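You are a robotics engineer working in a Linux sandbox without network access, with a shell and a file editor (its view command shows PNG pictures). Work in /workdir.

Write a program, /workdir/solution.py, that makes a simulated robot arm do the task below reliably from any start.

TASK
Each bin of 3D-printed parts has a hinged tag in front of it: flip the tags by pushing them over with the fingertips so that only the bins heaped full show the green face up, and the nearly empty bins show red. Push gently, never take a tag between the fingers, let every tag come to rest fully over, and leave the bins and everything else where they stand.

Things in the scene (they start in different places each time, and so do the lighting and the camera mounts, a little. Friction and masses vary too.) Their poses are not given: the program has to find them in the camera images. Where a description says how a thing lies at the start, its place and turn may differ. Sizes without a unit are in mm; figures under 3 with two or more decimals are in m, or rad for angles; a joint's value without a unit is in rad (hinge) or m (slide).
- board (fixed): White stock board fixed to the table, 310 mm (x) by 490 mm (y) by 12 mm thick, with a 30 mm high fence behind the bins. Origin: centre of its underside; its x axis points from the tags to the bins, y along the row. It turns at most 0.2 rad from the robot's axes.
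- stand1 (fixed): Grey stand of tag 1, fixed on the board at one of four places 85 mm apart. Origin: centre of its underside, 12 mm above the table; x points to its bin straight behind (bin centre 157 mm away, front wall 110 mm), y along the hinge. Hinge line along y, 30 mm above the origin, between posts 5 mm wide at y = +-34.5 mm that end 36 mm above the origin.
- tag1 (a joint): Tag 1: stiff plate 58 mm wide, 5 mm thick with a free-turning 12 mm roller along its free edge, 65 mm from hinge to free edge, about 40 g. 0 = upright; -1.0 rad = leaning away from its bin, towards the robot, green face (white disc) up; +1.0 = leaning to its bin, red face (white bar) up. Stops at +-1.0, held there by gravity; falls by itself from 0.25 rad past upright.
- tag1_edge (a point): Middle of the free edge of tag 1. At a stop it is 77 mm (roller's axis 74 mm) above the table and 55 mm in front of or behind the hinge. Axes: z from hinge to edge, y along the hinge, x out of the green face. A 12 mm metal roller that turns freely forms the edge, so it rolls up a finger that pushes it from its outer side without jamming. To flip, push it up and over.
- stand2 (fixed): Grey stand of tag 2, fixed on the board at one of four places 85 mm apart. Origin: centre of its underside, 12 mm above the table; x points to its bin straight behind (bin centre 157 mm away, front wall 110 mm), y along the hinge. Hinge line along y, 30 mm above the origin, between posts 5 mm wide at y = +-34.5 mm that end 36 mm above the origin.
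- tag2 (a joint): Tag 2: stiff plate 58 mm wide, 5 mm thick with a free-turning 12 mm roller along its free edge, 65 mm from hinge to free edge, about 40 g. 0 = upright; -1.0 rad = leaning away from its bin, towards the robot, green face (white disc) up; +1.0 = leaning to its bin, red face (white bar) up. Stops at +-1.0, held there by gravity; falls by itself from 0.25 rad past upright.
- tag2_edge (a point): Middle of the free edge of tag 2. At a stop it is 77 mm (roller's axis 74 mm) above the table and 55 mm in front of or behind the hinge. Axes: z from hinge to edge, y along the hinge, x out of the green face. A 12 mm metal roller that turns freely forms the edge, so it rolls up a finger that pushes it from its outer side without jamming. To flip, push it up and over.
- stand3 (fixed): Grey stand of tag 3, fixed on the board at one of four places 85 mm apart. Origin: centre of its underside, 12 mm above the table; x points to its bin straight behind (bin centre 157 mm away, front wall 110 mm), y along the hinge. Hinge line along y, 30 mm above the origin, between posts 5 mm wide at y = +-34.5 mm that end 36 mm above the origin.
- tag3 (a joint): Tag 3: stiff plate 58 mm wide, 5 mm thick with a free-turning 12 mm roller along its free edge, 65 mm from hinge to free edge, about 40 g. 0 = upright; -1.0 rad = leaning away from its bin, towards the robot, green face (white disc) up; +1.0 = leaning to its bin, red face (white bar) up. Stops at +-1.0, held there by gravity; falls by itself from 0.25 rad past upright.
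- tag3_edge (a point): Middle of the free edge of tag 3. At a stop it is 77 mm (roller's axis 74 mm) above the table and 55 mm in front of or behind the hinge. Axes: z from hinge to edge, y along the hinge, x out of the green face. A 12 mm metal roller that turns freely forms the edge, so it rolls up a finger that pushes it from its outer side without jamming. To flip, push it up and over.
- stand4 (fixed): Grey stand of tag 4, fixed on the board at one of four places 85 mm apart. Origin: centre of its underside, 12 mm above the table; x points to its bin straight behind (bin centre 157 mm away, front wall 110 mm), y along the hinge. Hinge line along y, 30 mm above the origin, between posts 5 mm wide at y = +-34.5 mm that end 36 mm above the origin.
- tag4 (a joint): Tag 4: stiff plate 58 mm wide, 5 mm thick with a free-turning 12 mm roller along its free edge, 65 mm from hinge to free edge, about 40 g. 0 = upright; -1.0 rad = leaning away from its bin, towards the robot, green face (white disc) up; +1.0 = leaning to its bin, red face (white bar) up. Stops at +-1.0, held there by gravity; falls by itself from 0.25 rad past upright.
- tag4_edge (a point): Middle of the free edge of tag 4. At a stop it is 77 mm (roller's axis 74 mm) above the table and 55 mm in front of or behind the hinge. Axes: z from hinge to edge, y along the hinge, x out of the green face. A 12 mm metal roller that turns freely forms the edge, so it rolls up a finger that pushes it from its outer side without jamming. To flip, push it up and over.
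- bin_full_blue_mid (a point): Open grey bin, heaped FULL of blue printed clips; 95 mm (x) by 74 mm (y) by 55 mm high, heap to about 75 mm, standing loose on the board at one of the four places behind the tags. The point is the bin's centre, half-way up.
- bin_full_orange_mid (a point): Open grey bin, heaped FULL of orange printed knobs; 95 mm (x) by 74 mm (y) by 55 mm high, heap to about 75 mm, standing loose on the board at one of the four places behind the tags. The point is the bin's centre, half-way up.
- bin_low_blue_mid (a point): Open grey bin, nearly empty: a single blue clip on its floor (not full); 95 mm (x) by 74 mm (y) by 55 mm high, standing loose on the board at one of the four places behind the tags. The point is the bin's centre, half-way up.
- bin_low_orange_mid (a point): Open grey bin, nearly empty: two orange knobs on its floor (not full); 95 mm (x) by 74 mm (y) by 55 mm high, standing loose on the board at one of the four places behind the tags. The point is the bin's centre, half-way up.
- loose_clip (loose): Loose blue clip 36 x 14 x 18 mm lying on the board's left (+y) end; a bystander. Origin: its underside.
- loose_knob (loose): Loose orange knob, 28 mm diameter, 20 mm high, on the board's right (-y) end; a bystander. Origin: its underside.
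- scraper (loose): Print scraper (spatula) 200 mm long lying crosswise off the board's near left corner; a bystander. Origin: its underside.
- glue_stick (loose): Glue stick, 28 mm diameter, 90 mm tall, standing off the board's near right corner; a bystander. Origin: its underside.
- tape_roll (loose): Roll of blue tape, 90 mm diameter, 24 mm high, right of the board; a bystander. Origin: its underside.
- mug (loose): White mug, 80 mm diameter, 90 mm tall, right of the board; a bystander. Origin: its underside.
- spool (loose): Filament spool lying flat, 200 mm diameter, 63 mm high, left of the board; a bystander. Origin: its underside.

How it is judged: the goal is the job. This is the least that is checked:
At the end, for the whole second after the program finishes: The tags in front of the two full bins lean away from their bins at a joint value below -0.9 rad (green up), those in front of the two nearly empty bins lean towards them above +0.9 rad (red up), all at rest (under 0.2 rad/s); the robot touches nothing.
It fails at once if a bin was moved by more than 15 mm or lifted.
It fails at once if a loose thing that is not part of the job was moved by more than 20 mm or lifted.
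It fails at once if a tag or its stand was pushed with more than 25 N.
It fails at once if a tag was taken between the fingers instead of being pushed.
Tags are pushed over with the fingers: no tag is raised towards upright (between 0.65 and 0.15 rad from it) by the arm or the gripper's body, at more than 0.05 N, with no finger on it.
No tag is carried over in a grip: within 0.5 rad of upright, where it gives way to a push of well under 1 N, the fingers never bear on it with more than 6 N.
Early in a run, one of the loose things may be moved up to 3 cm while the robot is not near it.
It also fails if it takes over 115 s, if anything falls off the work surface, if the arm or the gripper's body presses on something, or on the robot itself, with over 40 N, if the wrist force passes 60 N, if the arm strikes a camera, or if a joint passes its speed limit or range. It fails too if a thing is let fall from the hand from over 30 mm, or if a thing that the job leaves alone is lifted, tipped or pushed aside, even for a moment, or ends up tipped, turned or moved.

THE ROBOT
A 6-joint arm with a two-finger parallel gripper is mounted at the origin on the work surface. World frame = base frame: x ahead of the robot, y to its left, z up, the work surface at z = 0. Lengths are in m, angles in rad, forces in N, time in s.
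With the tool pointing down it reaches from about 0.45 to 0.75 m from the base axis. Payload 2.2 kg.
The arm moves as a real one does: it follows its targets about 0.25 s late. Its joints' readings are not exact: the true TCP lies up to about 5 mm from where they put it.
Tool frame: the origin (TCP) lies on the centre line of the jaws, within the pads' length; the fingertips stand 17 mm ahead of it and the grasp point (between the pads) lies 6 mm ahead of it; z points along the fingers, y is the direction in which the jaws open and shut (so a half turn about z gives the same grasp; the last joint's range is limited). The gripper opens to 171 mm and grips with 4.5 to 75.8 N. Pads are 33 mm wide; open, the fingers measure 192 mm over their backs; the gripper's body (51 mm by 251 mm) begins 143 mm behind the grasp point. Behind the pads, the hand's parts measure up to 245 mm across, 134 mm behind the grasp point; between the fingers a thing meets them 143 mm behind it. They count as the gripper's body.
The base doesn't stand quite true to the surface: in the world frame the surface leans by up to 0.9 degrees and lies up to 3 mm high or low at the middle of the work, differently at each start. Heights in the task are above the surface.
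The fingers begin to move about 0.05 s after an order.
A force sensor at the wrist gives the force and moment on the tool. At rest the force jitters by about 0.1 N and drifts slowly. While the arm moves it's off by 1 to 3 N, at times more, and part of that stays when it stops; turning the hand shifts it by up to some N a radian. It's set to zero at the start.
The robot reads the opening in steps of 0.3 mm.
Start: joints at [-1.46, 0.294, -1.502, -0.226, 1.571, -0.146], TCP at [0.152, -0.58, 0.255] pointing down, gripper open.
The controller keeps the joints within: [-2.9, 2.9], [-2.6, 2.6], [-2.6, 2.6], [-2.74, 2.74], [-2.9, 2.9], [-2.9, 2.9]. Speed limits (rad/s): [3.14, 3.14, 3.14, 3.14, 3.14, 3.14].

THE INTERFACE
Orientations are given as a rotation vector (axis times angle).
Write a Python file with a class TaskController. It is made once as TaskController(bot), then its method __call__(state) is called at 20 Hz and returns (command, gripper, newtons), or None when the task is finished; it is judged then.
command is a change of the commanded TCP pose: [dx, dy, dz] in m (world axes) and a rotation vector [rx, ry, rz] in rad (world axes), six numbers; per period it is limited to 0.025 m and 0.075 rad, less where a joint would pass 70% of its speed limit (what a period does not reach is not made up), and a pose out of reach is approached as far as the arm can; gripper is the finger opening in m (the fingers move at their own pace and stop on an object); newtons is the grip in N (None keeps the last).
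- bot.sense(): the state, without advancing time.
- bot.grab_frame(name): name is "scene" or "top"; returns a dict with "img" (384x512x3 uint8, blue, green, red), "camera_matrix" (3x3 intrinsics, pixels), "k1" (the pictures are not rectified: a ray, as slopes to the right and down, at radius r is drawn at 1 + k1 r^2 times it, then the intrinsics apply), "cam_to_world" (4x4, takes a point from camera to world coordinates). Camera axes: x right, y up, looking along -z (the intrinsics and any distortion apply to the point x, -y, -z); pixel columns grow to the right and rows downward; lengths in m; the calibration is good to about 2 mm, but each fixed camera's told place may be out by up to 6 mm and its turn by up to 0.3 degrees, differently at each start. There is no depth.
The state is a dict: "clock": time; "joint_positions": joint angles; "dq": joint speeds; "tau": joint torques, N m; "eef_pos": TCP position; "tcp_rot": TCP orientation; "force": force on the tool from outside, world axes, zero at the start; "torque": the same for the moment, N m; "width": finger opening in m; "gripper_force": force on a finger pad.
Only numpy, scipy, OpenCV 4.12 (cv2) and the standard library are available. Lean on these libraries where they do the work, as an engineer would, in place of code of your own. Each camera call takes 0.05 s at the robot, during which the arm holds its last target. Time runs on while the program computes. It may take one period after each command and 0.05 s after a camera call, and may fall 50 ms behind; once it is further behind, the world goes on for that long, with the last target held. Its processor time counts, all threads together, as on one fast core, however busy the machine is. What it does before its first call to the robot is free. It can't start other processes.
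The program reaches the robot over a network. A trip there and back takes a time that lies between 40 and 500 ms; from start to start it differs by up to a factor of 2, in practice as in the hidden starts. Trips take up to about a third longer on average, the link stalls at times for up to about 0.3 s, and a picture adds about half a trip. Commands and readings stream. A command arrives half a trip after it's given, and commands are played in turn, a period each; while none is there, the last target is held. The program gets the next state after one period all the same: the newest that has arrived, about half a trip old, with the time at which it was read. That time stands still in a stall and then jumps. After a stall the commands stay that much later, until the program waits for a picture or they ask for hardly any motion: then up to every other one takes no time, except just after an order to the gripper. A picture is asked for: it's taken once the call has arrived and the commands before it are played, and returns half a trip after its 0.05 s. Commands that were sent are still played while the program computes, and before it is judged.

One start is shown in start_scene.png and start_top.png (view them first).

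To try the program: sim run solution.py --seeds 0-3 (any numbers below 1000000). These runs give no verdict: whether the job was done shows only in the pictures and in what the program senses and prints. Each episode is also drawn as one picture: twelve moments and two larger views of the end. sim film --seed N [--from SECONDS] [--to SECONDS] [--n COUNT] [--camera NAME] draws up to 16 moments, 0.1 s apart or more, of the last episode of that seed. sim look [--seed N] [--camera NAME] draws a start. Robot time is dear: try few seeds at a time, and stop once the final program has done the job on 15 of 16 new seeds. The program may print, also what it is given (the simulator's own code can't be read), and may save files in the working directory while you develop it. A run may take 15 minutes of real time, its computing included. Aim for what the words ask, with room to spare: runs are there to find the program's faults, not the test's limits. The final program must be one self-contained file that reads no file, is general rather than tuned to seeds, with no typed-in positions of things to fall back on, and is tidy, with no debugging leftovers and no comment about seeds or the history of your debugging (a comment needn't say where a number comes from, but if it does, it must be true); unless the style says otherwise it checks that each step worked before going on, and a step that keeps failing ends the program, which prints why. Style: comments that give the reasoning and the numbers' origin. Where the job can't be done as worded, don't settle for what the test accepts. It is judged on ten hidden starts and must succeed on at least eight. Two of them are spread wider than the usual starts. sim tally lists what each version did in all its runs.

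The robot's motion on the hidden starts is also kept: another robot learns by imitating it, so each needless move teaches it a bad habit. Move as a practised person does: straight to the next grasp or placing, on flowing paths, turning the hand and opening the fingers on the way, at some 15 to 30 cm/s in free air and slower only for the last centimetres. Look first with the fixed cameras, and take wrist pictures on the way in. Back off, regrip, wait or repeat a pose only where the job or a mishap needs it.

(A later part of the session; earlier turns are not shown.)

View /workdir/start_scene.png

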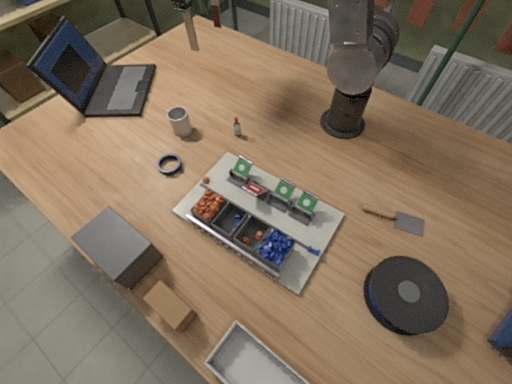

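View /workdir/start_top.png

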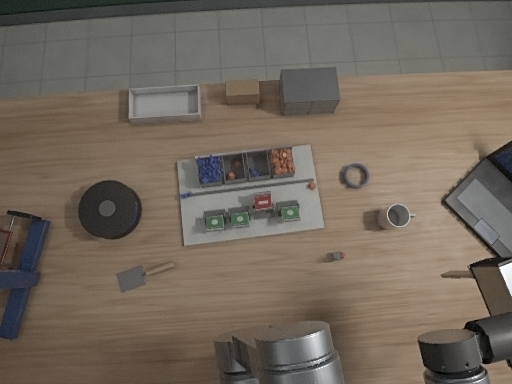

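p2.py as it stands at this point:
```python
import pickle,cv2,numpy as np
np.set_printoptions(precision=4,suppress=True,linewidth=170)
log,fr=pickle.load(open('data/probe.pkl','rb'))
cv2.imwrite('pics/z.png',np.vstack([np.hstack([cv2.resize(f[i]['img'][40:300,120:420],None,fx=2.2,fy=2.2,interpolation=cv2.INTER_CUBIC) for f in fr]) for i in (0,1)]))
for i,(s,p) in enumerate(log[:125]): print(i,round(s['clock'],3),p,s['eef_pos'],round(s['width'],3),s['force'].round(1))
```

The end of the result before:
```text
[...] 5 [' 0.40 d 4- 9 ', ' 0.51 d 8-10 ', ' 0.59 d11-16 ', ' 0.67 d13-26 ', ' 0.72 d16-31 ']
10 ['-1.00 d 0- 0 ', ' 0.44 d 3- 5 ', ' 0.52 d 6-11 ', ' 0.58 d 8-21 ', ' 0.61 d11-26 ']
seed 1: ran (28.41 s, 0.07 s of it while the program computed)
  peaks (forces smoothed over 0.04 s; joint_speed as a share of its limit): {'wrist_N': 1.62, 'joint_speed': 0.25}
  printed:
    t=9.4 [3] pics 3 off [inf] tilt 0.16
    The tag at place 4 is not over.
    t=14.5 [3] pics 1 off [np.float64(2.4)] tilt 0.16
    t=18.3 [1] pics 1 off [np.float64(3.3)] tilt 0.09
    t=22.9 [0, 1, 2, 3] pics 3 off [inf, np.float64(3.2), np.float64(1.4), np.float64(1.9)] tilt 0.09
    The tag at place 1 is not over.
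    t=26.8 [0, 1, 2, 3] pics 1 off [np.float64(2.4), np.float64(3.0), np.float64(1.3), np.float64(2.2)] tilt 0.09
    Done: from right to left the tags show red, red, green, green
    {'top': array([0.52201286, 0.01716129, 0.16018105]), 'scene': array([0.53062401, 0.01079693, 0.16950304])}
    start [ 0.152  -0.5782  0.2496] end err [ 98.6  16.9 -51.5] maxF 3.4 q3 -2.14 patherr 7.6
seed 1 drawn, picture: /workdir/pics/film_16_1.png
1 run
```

```bash
cd /workdir; sim run solution.py --seeds 200-203 --film; sim run solution.py --seeds 204-207 --film
cat > ends.py <<'E'
import cv2,numpy as np,glob,sys,os
t=[]
for s in range(int(sys.argv[1]),int(sys.argv[2])+1):
    im=cv2.imread(max(glob.glob(f'pics/film_*_{s}.png'),key=os.path.getmtime))
    a=cv2.resize(im[0:225,0:300],(600,450),interpolation=cv2.INTER_CUBIC)[70:420,110:570];b=im[675:,600:][70:420,110:570]
    a=a.copy();cv2.putText(a,str(s),(5,25),0,.8,(0,255,255),2);t.append(np.hstack([a,b]))
cv2.imwrite('pics/z.png',np.vstack([np.hstack(t[i:i+2]) for i in range(0,len(t),2)]))
E
python3 ends.py 200 207
```

View /workdir/pics/z.png

```text
seed 200: ran (16.34 s)
  peaks (forces smoothed over 0.04 s; joint_speed as a share of its limit): {'wrist_N': 1.61, 'joint_speed': 0.28}
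  printed:
    Done: from right to left the tags show green, green, red, red
seed 201: ran (10.12 s)
  peaks (forces smoothed over 0.04 s; joint_speed as a share of its limit): {'wrist_N': 1.32, 'joint_speed': 0.26}
  printed:
    Done: from right to left the tags show green, green, red, red
seed 202: ran (8.38 s)
  peaks (forces smoothed over 0.04 s; joint_speed as a share of its limit): {'wrist_N': 1.32, 'joint_speed': 0.27}
  printed:
    Done: from right to left the tags show red, red, green, green
seed 203: ran (16.97 s)
  peaks (forces smoothed over 0.04 s; joint_speed as a share of its limit): {'wrist_N': 1.92, 'joint_speed': 0.23}
  printed:
    Done: from right to left the tags show red, green, red, green
seed 200 drawn, picture: /workdir/pics/film_20_200.png
seed 201 drawn, picture: /workdir/pics/film_20_201.png
seed 202 drawn, picture: /workdir/pics/film_20_202.png
seed 203 drawn, picture: /workdir/pics/film_20_203.png
4 run
seed 204: ran (16.95 s)
  peaks (forces smoothed over 0.04 s; joint_speed as a share of its limit): {'wrist_N': 1.55, 'joint_speed': 0.27}
  printed:
    Done: from right to left the tags show green, red, red, green
seed 205: ran (9.38 s)
  peaks (forces smoothed over 0.04 s; joint_speed as a share of its limit): {'wrist_N': 1.43, 'joint_speed': 0.24}
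  printed:
    Done: from right to left the tags show red, green, green, red
seed 206: ran (17.46 s)
  peaks (forces smoothed over 0.04 s; joint_speed as a share of its limit): {'wrist_N': 1.54, 'joint_speed': 0.28}
  printed:
    Done: from right to left the tags show green, red, red, green
seed 207: ran (8.68 s)
  peaks (forces smoothed over 0.04 s; joint_speed as a share of its limit): {'wrist_N': 1.37, 'joint_speed': 0.29}
  printed:
    Done: from right to left the tags show red, green, red, green
seed 204 drawn, picture: /workdir/pics/film_24_204.png
seed 205 drawn, picture: /workdir/pics/film_24_205.png
seed 206 drawn, picture: /workdir/pics/film_24_206.png
seed 207 drawn, picture: /workdir/pics/film_24_207.png
4 run
```

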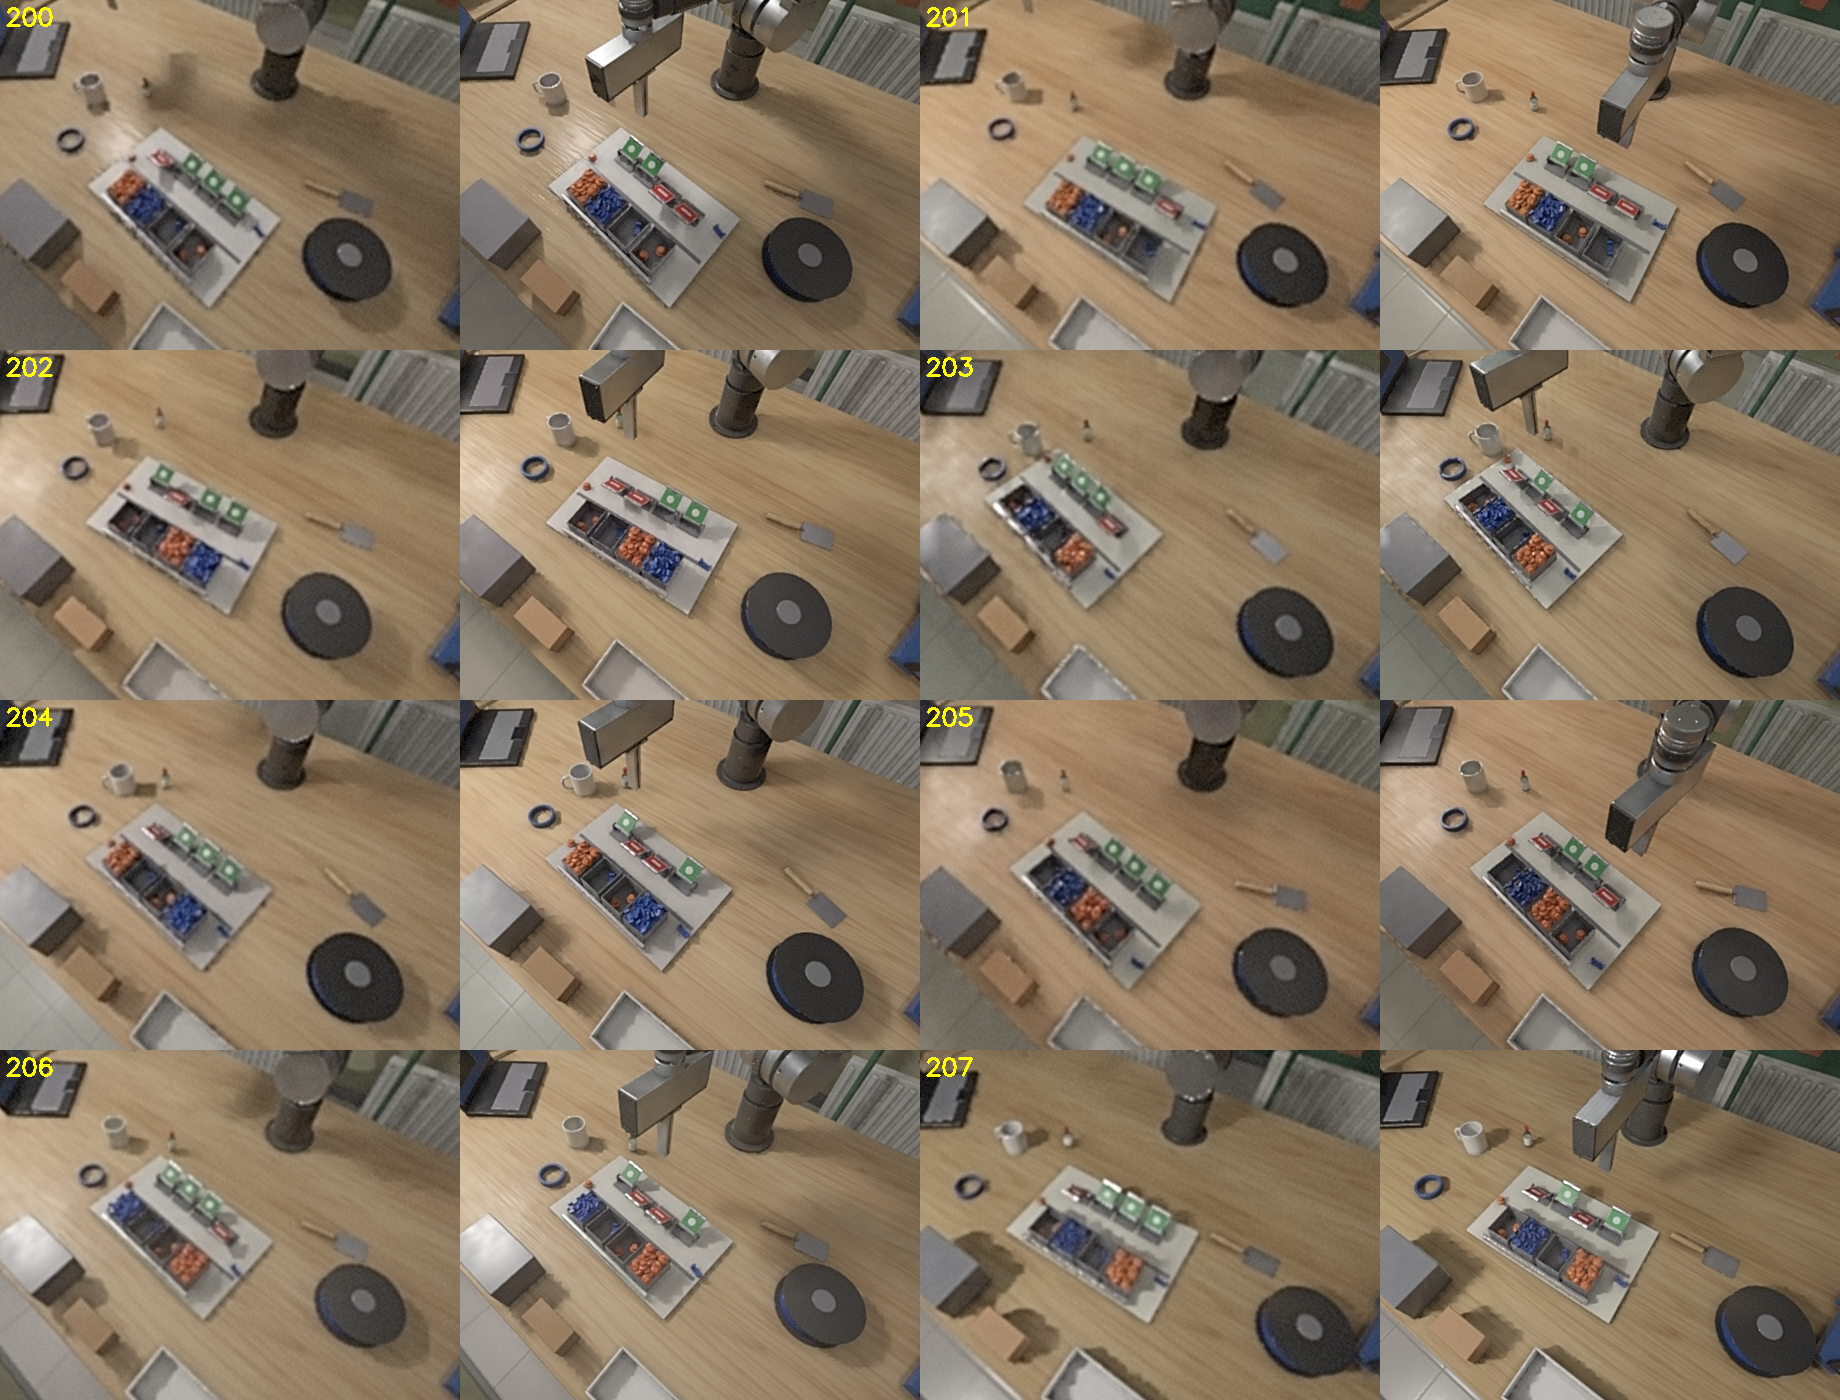

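```bash
cd /workdir; sim run solution.py --seeds 208-211 --film | grep -v drawn; sim run solution.py --seeds 212-215 --film | grep -v drawn; python3 ends.py 208 215; sim film --seed 200 --camera top --n 4; sim tally
```

View /workdir/pics/z.png

View /workdir/pics/film_20_200.png

```text
seed 208: ran (17.92 s)
  peaks (forces smoothed over 0.04 s; joint_speed as a share of its limit): {'wrist_N': 1.43, 'joint_speed': 0.28}
  printed:
    Done: from right to left the tags show green, red, red, green
seed 209: ran (17.79 s)
  peaks (forces smoothed over 0.04 s; joint_speed as a share of its limit): {'wrist_N': 1.58, 'joint_speed': 0.25}
  printed:
    Done: from right to left the tags show green, red, red, green
seed 210: ran (9.48 s)
  peaks (forces smoothed over 0.04 s; joint_speed as a share of its limit): {'wrist_N': 1.35, 'joint_speed': 0.26}
  printed:
    Done: from right to left the tags show red, green, green, red
seed 211: ran (8.29 s)
  peaks (forces smoothed over 0.04 s; joint_speed as a share of its limit): {'wrist_N': 1.8, 'joint_speed': 0.25}
  printed:
    Done: from right to left the tags show green, red, green, red
4 run
seed 212: ran (9.24 s)
  peaks (forces smoothed over 0.04 s; joint_speed as a share of its limit): {'wrist_N': 1.34, 'joint_speed': 0.29}
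  printed:
    Done: from right to left the tags show green, green, red, red
seed 213: ran (16.72 s)
  peaks (forces smoothed over 0.04 s; joint_speed as a share of its limit): {'wrist_N': 1.37, 'joint_speed': 0.27}
  printed:
    Done: from right to left the tags show red, green, red, green
seed 214: ran (17.42 s)
  peaks (forces smoothed over 0.04 s; joint_speed as a share of its limit): {'wrist_N': 1.42, 'joint_speed': 0.25}
  printed:
    Done: from right to left the tags show red, green, red, green
seed 215: ran (8.82 s)
  peaks (forces smoothed over 0.04 s; joint_speed as a share of its limit): {'wrist_N': 1.37, 'joint_speed': 0.25}
  printed:
    Done: from right to left the tags show green, red, green, red
4 run
picture: /workdir/pics/part_1_200.png
version 1, cap.py: 2 runs, on seeds 0-1; peak wrist force 0 N, highest fall 0 mm, largest shift of a thing to be left alone 0 mm
version 2, cap.py: 10 runs, on seeds 2-11; peak wrist force 0 N, highest fall 0 mm, largest shift of a thing to be left alone 0 mm
version 3, probe.py: 1 runs, on seeds 5; peak wrist force 1 N, highest fall 0 mm, largest shift of a thing to be left alone 0 mm
version 4, dbg.py: 2 runs, on seeds 0-1; peak wrist force 1 N, highest fall 0 mm, largest shift of a thing to be left alone 0 mm
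version 5, dbg.py: 1 runs, on seeds 1; peak wrist force 2 N, highest fall 0 mm, largest shift of a thing to be left alone 0 mm
version 6, solution.py as it stands: 16 runs, on seeds 200-215; peak wrist force 2 N, highest fall 0 mm, largest shift of a thing to be left alone 0 mm
```

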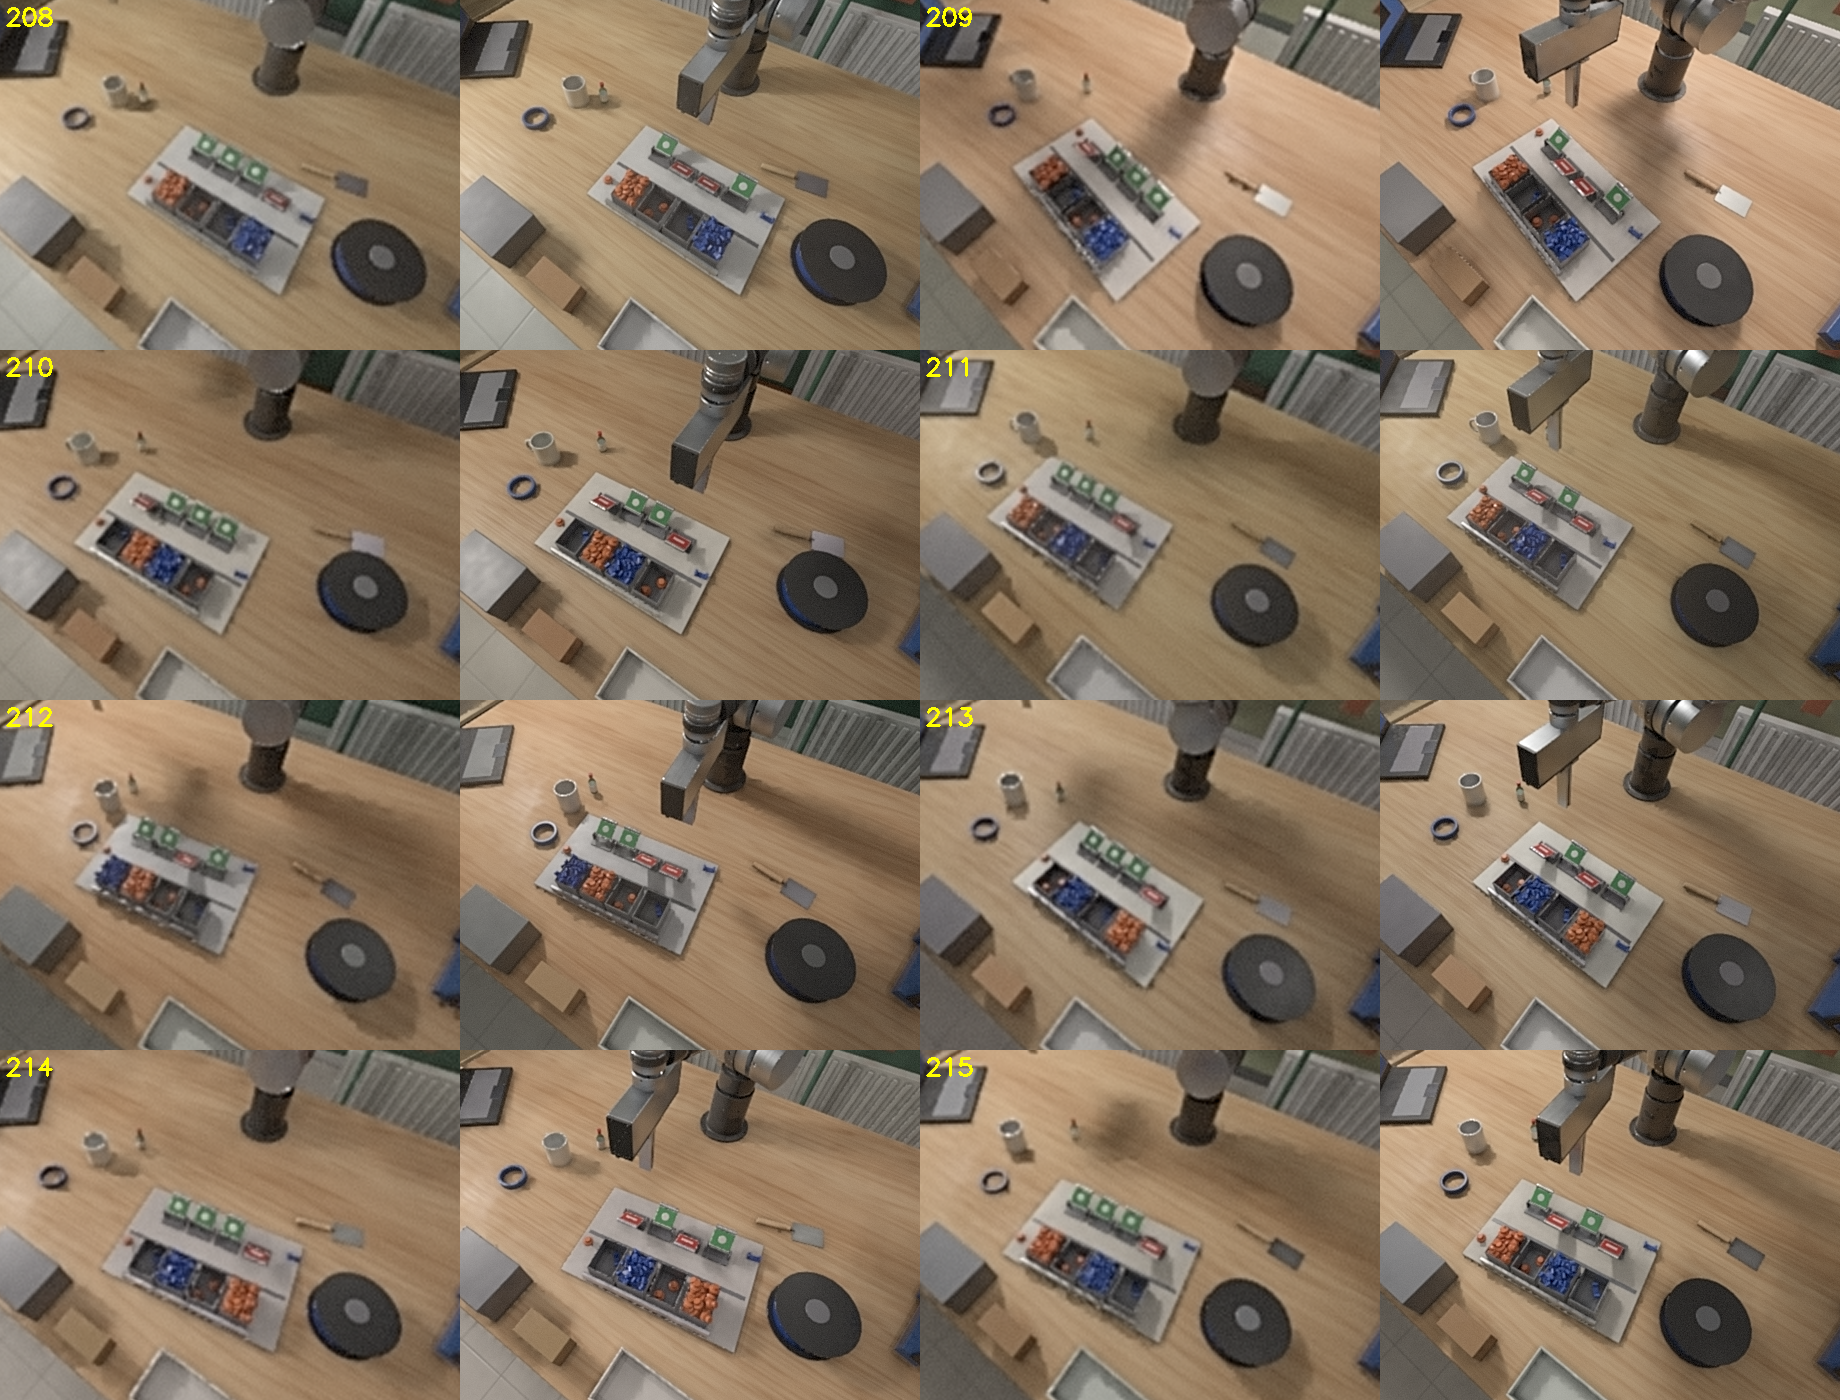

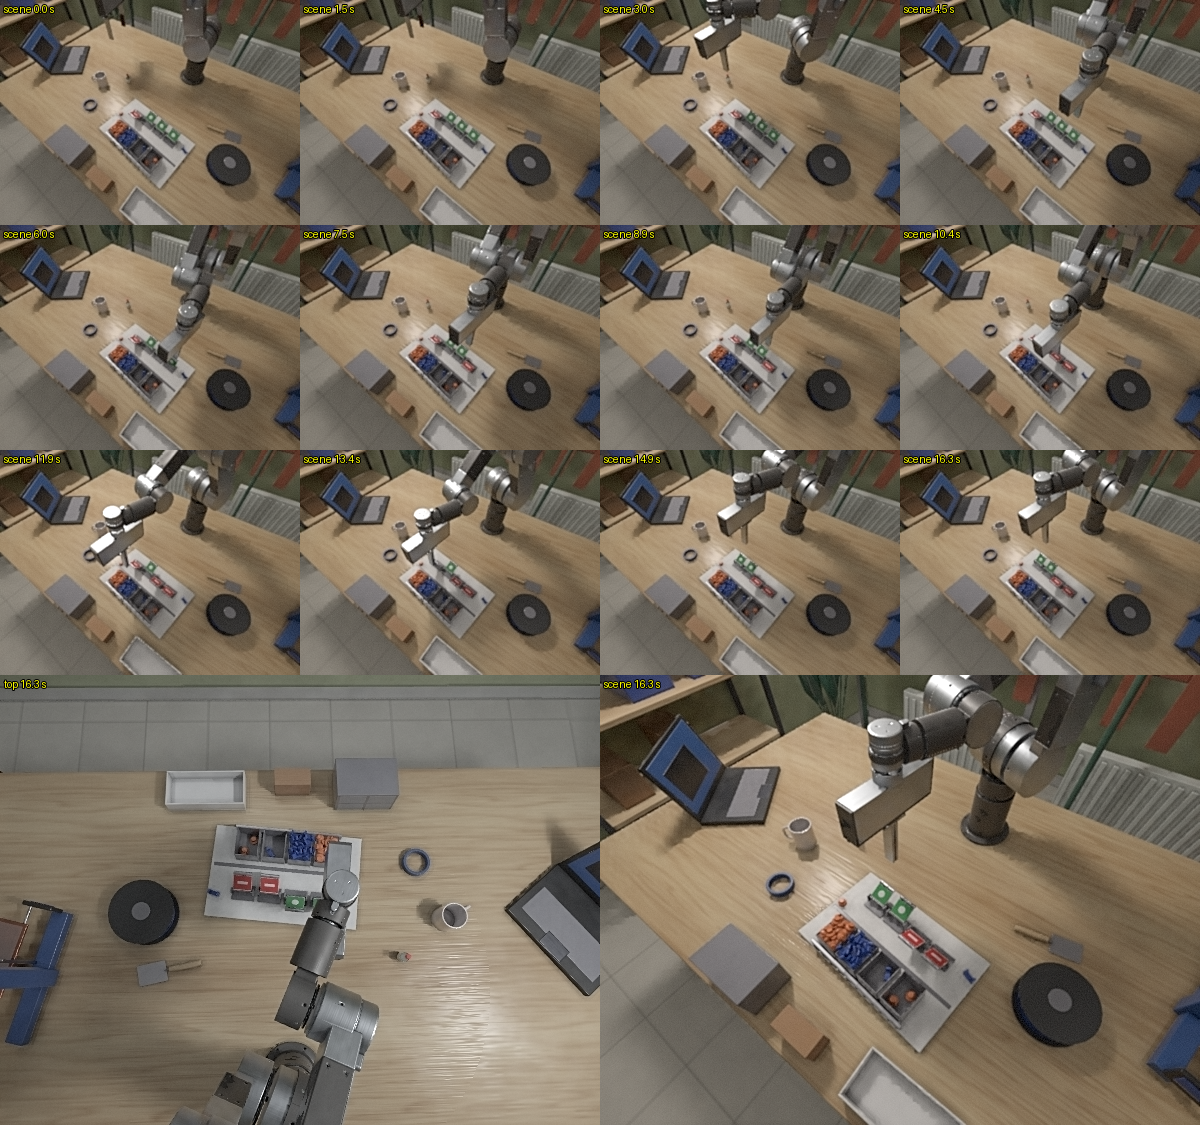

